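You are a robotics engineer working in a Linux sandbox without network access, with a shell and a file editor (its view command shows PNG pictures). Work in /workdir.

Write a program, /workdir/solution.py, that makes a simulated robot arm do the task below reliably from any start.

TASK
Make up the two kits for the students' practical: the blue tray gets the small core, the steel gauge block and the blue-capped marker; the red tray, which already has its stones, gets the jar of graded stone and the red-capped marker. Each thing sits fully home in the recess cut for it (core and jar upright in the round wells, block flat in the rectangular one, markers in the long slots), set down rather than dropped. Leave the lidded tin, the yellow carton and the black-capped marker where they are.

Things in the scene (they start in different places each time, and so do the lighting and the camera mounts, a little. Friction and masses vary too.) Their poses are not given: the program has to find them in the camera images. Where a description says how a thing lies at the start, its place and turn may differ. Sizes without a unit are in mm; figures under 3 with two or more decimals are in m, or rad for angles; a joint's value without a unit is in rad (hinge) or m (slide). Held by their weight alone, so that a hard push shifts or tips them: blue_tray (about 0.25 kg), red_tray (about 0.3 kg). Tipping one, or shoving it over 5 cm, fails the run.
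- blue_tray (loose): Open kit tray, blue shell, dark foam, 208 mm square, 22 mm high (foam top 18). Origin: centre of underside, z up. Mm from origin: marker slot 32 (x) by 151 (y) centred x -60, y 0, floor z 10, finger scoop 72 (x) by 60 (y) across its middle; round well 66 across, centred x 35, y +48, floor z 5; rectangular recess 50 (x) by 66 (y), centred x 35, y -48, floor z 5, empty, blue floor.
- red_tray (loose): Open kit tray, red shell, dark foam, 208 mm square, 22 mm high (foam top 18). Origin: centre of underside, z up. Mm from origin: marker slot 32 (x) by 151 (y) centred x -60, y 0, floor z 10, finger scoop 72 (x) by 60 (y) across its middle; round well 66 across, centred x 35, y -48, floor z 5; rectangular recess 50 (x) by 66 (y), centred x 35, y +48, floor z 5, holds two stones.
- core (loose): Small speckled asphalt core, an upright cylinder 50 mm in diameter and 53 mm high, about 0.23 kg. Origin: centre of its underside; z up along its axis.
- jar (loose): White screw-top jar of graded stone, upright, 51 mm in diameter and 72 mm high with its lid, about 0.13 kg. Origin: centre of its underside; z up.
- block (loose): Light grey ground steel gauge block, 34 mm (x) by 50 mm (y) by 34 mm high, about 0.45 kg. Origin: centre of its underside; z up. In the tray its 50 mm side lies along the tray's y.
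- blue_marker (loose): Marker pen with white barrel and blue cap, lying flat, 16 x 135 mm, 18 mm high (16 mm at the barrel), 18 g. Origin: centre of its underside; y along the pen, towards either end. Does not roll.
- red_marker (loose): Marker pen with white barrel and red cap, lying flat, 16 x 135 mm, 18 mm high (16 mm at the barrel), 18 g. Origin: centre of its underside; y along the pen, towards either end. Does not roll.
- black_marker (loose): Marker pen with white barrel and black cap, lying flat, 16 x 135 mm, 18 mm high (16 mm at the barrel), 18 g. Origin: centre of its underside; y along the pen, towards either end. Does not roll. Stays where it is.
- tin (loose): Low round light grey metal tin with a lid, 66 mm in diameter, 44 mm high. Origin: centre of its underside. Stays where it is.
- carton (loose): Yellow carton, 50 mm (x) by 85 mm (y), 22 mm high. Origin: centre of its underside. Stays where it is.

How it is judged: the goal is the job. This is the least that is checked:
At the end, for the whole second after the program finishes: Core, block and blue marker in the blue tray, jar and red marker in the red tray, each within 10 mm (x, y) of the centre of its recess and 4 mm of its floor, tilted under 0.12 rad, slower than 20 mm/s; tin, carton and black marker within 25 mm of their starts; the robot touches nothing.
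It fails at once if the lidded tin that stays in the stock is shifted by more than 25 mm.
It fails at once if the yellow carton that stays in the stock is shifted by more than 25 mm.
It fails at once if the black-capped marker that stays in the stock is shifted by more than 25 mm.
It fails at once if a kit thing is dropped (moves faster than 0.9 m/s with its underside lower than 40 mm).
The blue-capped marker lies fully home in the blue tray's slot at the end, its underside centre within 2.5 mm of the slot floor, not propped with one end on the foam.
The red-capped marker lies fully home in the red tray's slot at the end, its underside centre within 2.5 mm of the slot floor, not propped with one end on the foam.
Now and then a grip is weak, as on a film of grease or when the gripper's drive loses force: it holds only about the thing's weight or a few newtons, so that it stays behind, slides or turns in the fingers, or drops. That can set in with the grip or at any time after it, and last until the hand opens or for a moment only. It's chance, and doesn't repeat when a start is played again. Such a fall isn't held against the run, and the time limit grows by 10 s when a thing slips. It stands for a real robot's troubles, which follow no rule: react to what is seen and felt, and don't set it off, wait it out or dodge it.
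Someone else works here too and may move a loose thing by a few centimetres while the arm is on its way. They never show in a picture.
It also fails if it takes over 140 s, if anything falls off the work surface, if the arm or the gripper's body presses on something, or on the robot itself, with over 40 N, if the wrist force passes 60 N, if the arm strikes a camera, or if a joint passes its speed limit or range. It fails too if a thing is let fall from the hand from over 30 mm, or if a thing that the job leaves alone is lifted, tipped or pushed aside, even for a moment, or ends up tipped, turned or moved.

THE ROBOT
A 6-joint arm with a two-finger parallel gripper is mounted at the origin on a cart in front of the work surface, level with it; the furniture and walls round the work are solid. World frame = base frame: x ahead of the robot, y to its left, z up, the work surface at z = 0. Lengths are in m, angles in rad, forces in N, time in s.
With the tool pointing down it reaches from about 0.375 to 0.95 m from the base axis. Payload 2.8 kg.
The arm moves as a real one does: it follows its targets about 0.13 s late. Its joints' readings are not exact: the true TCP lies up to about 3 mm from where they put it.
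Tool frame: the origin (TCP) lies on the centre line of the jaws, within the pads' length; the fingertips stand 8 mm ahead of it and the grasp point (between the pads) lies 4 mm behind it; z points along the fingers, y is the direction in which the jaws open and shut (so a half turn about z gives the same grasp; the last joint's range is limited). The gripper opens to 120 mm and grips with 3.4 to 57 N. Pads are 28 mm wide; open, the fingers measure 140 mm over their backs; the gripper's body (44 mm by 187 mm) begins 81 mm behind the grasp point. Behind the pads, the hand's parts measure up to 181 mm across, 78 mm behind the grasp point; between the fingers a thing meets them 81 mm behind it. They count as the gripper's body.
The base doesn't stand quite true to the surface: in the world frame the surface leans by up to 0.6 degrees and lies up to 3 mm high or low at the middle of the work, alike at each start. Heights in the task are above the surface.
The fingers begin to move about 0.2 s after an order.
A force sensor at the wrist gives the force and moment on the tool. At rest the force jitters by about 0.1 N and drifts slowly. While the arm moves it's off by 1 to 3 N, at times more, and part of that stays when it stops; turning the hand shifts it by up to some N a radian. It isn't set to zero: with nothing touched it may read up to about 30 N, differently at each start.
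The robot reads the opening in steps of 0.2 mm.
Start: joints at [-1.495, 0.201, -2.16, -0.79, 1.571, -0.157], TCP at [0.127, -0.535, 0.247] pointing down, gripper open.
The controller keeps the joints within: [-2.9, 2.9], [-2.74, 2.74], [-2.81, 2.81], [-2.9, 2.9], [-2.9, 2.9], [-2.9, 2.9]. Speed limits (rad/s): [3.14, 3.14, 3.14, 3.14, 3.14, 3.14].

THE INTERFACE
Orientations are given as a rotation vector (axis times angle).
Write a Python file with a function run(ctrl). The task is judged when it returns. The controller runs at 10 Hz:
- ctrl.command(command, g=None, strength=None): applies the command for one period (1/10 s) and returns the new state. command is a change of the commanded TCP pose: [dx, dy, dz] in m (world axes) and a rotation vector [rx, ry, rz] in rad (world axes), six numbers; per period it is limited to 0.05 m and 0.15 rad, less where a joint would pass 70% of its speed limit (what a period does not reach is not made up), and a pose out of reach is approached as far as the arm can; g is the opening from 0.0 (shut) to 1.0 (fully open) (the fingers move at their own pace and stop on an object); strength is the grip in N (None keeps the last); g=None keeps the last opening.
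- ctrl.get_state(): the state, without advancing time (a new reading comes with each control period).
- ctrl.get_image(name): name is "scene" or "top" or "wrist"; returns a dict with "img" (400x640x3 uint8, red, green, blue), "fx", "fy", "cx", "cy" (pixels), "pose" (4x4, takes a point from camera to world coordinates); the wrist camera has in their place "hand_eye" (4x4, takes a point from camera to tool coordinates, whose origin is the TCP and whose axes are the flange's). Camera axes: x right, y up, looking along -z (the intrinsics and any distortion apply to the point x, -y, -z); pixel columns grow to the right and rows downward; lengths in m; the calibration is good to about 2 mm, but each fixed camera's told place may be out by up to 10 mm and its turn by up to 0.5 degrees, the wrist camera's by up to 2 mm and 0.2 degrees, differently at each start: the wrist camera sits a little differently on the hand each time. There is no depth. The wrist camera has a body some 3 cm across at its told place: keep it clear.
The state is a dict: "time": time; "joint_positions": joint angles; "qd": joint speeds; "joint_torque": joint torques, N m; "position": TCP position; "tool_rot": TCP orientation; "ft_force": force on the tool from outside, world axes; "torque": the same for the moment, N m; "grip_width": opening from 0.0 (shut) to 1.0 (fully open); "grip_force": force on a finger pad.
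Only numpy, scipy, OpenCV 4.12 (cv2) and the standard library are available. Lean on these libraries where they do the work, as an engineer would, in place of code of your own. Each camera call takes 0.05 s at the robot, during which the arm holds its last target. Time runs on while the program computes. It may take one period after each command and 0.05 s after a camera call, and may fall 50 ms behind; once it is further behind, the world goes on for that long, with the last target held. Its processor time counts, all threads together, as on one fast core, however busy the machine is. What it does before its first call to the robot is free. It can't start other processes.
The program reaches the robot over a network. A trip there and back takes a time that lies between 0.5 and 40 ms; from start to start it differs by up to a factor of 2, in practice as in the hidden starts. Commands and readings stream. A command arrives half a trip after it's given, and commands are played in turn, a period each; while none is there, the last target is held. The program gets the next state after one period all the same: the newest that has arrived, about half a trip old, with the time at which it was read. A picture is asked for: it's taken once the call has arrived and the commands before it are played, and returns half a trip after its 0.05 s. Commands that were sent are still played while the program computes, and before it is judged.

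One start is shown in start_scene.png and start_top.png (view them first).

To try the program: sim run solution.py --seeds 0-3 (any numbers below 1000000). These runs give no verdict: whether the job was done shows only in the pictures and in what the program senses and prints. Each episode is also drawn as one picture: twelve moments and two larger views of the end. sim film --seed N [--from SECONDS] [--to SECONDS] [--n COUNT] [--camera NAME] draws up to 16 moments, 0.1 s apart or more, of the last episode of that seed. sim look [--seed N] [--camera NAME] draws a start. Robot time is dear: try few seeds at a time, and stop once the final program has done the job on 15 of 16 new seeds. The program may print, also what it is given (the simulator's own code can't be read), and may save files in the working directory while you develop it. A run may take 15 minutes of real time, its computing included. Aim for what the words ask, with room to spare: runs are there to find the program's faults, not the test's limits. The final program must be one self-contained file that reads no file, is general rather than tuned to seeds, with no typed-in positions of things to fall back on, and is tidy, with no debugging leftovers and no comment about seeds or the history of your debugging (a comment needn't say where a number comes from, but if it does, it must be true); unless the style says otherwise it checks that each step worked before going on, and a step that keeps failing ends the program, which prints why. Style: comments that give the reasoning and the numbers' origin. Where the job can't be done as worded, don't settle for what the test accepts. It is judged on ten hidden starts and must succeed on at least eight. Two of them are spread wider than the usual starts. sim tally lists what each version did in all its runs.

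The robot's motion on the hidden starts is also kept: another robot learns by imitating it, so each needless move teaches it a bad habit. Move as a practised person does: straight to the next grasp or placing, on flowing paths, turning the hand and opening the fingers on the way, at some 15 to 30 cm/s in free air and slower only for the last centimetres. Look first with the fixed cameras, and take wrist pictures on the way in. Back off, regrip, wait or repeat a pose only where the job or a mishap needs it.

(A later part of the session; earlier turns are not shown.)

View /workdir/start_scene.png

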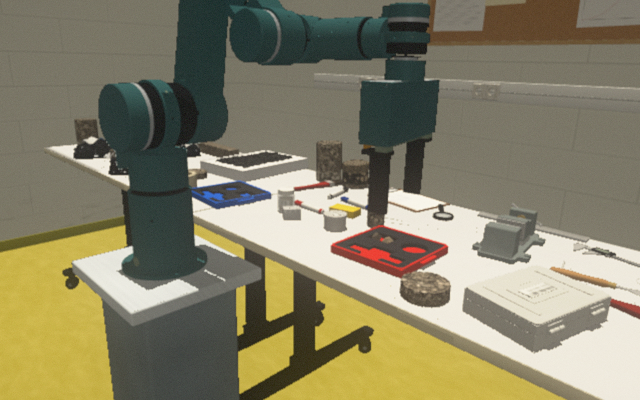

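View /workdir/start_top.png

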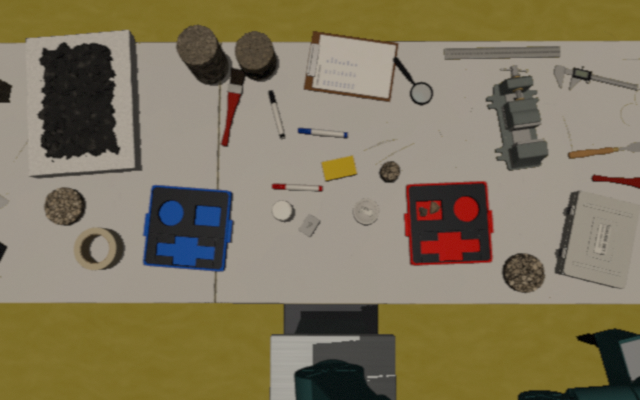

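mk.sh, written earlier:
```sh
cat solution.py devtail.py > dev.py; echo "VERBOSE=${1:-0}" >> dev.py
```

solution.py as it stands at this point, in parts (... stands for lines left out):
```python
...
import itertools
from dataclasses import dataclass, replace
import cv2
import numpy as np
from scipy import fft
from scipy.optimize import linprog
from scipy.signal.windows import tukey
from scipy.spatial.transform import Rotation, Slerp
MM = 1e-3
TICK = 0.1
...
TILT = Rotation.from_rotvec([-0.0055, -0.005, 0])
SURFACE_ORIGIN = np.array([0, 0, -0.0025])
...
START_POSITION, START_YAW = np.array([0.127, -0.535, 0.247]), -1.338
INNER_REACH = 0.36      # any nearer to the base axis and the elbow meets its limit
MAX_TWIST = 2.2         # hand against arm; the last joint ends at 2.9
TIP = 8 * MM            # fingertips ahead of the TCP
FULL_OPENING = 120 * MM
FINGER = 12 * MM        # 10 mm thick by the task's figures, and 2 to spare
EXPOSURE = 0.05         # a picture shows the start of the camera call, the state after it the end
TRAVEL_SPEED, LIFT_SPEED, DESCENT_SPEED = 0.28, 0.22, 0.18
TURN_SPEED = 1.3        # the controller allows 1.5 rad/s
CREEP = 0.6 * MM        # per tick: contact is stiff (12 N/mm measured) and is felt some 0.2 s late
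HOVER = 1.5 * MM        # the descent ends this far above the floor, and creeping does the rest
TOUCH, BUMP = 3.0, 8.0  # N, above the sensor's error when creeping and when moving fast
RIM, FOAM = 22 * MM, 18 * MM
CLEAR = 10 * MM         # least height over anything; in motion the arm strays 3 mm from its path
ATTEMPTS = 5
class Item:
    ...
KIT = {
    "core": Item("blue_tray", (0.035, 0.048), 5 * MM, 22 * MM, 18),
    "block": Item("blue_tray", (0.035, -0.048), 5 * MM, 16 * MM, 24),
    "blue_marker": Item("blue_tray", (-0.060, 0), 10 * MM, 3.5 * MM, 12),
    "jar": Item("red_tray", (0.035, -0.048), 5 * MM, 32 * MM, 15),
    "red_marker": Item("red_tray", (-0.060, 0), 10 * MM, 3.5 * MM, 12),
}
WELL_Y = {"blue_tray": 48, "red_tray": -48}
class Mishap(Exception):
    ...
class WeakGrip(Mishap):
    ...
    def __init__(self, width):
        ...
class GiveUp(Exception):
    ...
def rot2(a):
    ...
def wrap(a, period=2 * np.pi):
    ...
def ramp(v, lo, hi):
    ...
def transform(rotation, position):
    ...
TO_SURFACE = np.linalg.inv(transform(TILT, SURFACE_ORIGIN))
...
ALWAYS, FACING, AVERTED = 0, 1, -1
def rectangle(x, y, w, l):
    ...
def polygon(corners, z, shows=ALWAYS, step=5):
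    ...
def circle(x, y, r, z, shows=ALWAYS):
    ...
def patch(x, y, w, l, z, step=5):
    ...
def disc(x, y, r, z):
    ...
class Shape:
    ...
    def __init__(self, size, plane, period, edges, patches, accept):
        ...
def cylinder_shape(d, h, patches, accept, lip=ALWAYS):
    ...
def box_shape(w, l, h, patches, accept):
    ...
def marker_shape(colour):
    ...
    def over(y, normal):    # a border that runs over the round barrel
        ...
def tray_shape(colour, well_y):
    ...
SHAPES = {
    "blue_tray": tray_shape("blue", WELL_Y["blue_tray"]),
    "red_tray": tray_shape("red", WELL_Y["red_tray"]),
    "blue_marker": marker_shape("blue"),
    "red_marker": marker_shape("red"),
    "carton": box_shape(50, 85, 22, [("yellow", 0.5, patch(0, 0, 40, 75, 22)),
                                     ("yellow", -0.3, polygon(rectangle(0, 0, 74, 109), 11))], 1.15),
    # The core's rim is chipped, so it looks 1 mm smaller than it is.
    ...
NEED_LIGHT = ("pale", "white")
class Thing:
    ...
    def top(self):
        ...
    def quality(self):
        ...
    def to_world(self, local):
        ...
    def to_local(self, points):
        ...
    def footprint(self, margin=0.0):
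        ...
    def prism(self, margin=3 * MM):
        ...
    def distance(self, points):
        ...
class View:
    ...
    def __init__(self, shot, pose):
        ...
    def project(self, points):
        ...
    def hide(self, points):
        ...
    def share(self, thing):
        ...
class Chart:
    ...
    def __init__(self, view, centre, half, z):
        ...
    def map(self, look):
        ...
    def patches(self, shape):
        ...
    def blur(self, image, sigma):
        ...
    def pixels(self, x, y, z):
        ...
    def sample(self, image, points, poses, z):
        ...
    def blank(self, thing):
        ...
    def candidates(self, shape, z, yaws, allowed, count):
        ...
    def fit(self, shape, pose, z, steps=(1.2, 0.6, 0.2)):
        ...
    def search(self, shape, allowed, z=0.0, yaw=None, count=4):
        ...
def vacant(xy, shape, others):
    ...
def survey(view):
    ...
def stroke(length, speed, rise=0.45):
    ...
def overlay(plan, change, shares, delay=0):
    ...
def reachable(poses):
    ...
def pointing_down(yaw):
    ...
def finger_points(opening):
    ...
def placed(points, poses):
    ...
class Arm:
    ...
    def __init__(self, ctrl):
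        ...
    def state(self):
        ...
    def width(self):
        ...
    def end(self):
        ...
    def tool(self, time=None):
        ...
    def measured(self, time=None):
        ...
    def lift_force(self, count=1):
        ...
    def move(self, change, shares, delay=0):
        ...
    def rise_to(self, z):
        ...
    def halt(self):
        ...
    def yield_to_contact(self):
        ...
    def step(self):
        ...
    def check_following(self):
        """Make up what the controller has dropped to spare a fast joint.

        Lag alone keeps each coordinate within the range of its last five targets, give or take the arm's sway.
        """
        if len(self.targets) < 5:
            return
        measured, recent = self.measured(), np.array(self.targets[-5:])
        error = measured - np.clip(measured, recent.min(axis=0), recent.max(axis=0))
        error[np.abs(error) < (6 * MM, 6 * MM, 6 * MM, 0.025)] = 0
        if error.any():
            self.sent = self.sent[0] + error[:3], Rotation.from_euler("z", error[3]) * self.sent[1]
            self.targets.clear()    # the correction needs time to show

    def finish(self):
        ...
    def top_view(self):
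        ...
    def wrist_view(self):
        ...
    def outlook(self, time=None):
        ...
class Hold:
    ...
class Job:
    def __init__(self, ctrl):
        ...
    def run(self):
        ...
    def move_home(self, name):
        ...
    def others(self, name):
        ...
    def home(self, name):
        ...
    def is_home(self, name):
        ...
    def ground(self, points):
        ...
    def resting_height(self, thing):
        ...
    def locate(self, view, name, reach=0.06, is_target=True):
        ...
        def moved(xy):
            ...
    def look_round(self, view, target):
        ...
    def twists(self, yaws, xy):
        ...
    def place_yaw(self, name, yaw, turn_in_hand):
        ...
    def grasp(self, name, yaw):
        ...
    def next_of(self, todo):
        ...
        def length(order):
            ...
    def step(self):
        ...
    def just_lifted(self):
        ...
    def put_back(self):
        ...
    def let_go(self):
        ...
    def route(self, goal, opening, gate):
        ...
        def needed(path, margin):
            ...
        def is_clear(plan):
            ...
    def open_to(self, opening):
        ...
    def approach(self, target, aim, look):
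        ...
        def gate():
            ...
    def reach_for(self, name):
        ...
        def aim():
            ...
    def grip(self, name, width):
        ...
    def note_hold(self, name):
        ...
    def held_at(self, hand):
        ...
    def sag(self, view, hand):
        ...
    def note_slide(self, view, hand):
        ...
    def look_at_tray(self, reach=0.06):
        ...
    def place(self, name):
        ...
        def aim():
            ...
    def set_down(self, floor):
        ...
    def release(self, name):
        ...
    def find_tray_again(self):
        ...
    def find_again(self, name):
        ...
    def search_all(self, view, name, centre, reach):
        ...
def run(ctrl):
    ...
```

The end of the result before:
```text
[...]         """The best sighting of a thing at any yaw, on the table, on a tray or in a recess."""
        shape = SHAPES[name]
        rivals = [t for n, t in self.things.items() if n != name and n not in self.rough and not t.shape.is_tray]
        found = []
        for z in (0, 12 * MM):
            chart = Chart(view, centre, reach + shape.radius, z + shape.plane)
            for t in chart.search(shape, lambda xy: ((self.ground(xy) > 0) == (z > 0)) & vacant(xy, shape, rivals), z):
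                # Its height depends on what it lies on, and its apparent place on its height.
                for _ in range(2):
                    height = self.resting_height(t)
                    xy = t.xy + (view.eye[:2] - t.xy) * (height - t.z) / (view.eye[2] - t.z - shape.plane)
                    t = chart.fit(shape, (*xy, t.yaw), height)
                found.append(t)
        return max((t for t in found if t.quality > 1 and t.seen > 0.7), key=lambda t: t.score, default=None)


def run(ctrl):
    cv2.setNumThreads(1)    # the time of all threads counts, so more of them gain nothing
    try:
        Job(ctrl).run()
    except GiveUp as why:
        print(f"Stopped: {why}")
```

```bash
cd /workdir && sed -i 's/error\[np.abs(error) < (6 \* MM, 6 \* MM, 6 \* MM, 0.025)\] = 0/error[np.abs(error) < (8 * MM, 8 * MM, 8 * MM, 0.025)] = 0   # sway measured: 5 mm and 0.009 rad/' solution.py && awk 'length>120' solution.py; grep -n "sway" solution.py; cat mk.sh devtail.py fault.py ends.py
```

```text
573:        Lag alone keeps each coordinate within the range of its last five targets, give or take the arm's sway.
579:        error[np.abs(error) < (8 * MM, 8 * MM, 8 * MM, 0.025)] = 0   # sway measured: 5 mm and 0.009 rad
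cat solution.py devtail.py > dev.py; echo "VERBOSE=${1:-0}" >> dev.py

# ======== development recorder
import pickle as _pk, time as _tm, os as _os, traceback as _tb
_LOG=[]; _EV=[]
def _f(t): return '%s yaw %.3f z %.1f q %.2f seen %.2f'%((t.xy*1e3).round(1),wrap(t.yaw),t.z*1e3,t.quality,t.seen)
class _Rec:
    def __init__(s,c): s.c=c
    def get_state(s): return s.c.get_state()
    def command(s,cmd,g=None,strength=None):
        if 'FAULT' in globals(): g,strength=FAULT(g,strength)
        st=s.c.command(cmd,g=g,strength=strength); _LOG.append(('cmd',np.array(cmd),g,st,_JOB[0].arm.pose.copy())); return st
    def get_image(s,n):
        im=s.c.get_image(n); _LOG.append(('img',n,im,s.c.get_state())); return im
_JOB=[None]
def _say(*a):
    j=_JOB[0]; _EV.append('%6.2f '%j.arm.state['time']+' '.join(map(str,a)))
_wv=Arm.wrist_view
def _wv2(s):
    v,h=_wv(s); _LOG.append(('view',v.matrix,v.eye,v.valid,h,_JOB[0].things,s.state['time'])); _LOG[-1]=_LOG[-1][:5]+({k:(t.xy,t.yaw,t.z) for k,t in _JOB[0].things.items()},s.state['time'],[]); return v,h
Arm.wrist_view=_wv2
def _note(n,t):
    for e in reversed(_LOG):
        if e[0]=='view': e[7].append((n,t.xy,t.yaw,t.z,t.quality,t.seen)); break
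_loc=Job.locate
def _loc2(s,view,name,*a,**k):
    old=s.things[name]; ok=_loc(s,view,name,*a,**k); t=s.things[name]
    _say('  locate',name,ok,_f(t) if ok else '', 'd %.1f'%(np.linalg.norm(t.xy-old.xy)*1e3))
    if ok: _note(name,t)
    return ok
Job.locate=_loc2
_nh=Job.note_hold
def _nh2(s,n):
    _nh(s,n); _say('HOLD',n,_f(s.hold.thing),'w %.1f F %.1f sag %.1f'%(s.hold.width*1e3,s.arm.state['grip_force'],s.hold.sag*1e3)); _note(n,s.held_at(s.arm.measured()))
Job.note_hold=_nh2
_ns=Job.note_slide
def _ns2(s,v,h):
    z=s.hold.thing.z; _ns(s,v,h); _note(s.hold.name,s.held_at(h))
    if z!=s.hold.thing.z or s.arm.state['grip_force']<8: _say('SLIDE',s.hold.name,'%.1f grip %.1f'%((z-s.hold.thing.z)*1e3,s.arm.state['grip_force']))
Job.note_slide=_ns2
_rl=Job.release
def _rl2(s,n,*a):
    h=s.held_at(s.arm.measured()); 
    try: _rl(s,n,*a)
    finally:
        t=s.things[n]; hm=s.home(n); _note(n,t)
        _say('RELEASE',n,'dz %.1f'%((h.z-hm.z)*1e3),'off',(hm.to_local(t.xy)*1e3).round(1),'turn %.3f outline %.2f seen %.2f'%(wrap(t.yaw-hm.yaw,np.pi) if t.shape.period else 0,t.outline,t.seen))
Job.release=_rl2
_fa=Job.find_again
def _fa2(s,n):
    _fa(s,n); _say('FOUND',n,_f(s.things[n])); _note(n,s.things[n])
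Job.find_again=_fa2
_ji=Job.__init__
def _ji2(s,c): _JOB[0]=s; _ji(s,c)
Job.__init__=_ji2
_run=run
def run(ctrl):
    try: _run(_Rec(ctrl))
    except Exception: print(_tb.format_exc())
    finally:
        tag='%d'%(_tm.time()*1000%1e9); print('log',tag)
        _pk.dump(_LOG,open('/workdir/data/r%s.pkl'%tag,'wb')); open('/workdir/data/r%s.txt'%tag,'w').write('\n'.join(_EV)+'\n')
        print('\n'.join(e for e in _EV if VERBOSE or ('locate' not in e and 'HOLD' not in e) or 'False' in e or ('locate' in e and float(e.split()[-1])>6)))
_rng=np.random.default_rng(int(_tm.time()*1000)%100000)
_done=set(); _pl=Job.place
def _pl2(s,n):
    if n in _done: return _pl(s,n)
    _done.add(n); arm=s.arm; hm=s.home(n)
    for _ in range(200):
        r=_rng.choice([0.013,0.03,0.07,0.12]); a=_rng.uniform(0,6.28); xy=hm.xy+r*np.array([np.cos(a),np.sin(a)])
        yaw=s.place_yaw(n,arm.pose[3],s.hold.thing.yaw)+_rng.uniform(-0.5,0.5)*(r>0.02)
        t=s.held_at(np.r_[xy,0,yaw])
        if np.linalg.norm(xy)>0.39 and all(o.distance(t.footprint()).min()>0.025 for o in s.others(n) if not o.shape.is_tray): break
    z=max(s.ground(t.footprint(0.003)).max()+0.005,0.02)
    g=np.r_[xy,z-s.hold.thing.z,yaw]; d=s.route(g,s.hold.width,g[2]+0.02); arm.move((0,0,1,0),d[:,2]); arm.finish()
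    _say('DROP',n,(xy*1e3).round(),'r',r,'z %.0f'%(z*1e3))
    arm.opening=s.hold.width+0.012
    for i in range(4): arm.step()
    arm.rise_to(arm.pose[2]+0.08); arm.finish(); arm.opening=0
    while True: s.step()
Job.place=_pl2
import cv2,numpy as np,sys,glob
ims=[]
for f in sys.argv[1:]:
    a=cv2.imread(f)[675:]; im=np.hstack([cv2.resize(a[:,:600],None,fx=0.7,fy=0.7,interpolation=cv2.INTER_AREA),cv2.resize(a[70:380,690:1150],None,fx=315/310,fy=315/310)[:315]]); cv2.putText(im,f[5:-4],(430,25),0,0.7,(0,0,255),2); ims.append(im)
cv2.imwrite('m.png',np.vstack([np.hstack(ims[i:i+2]) for i in range(0,len(ims),2)]))
```

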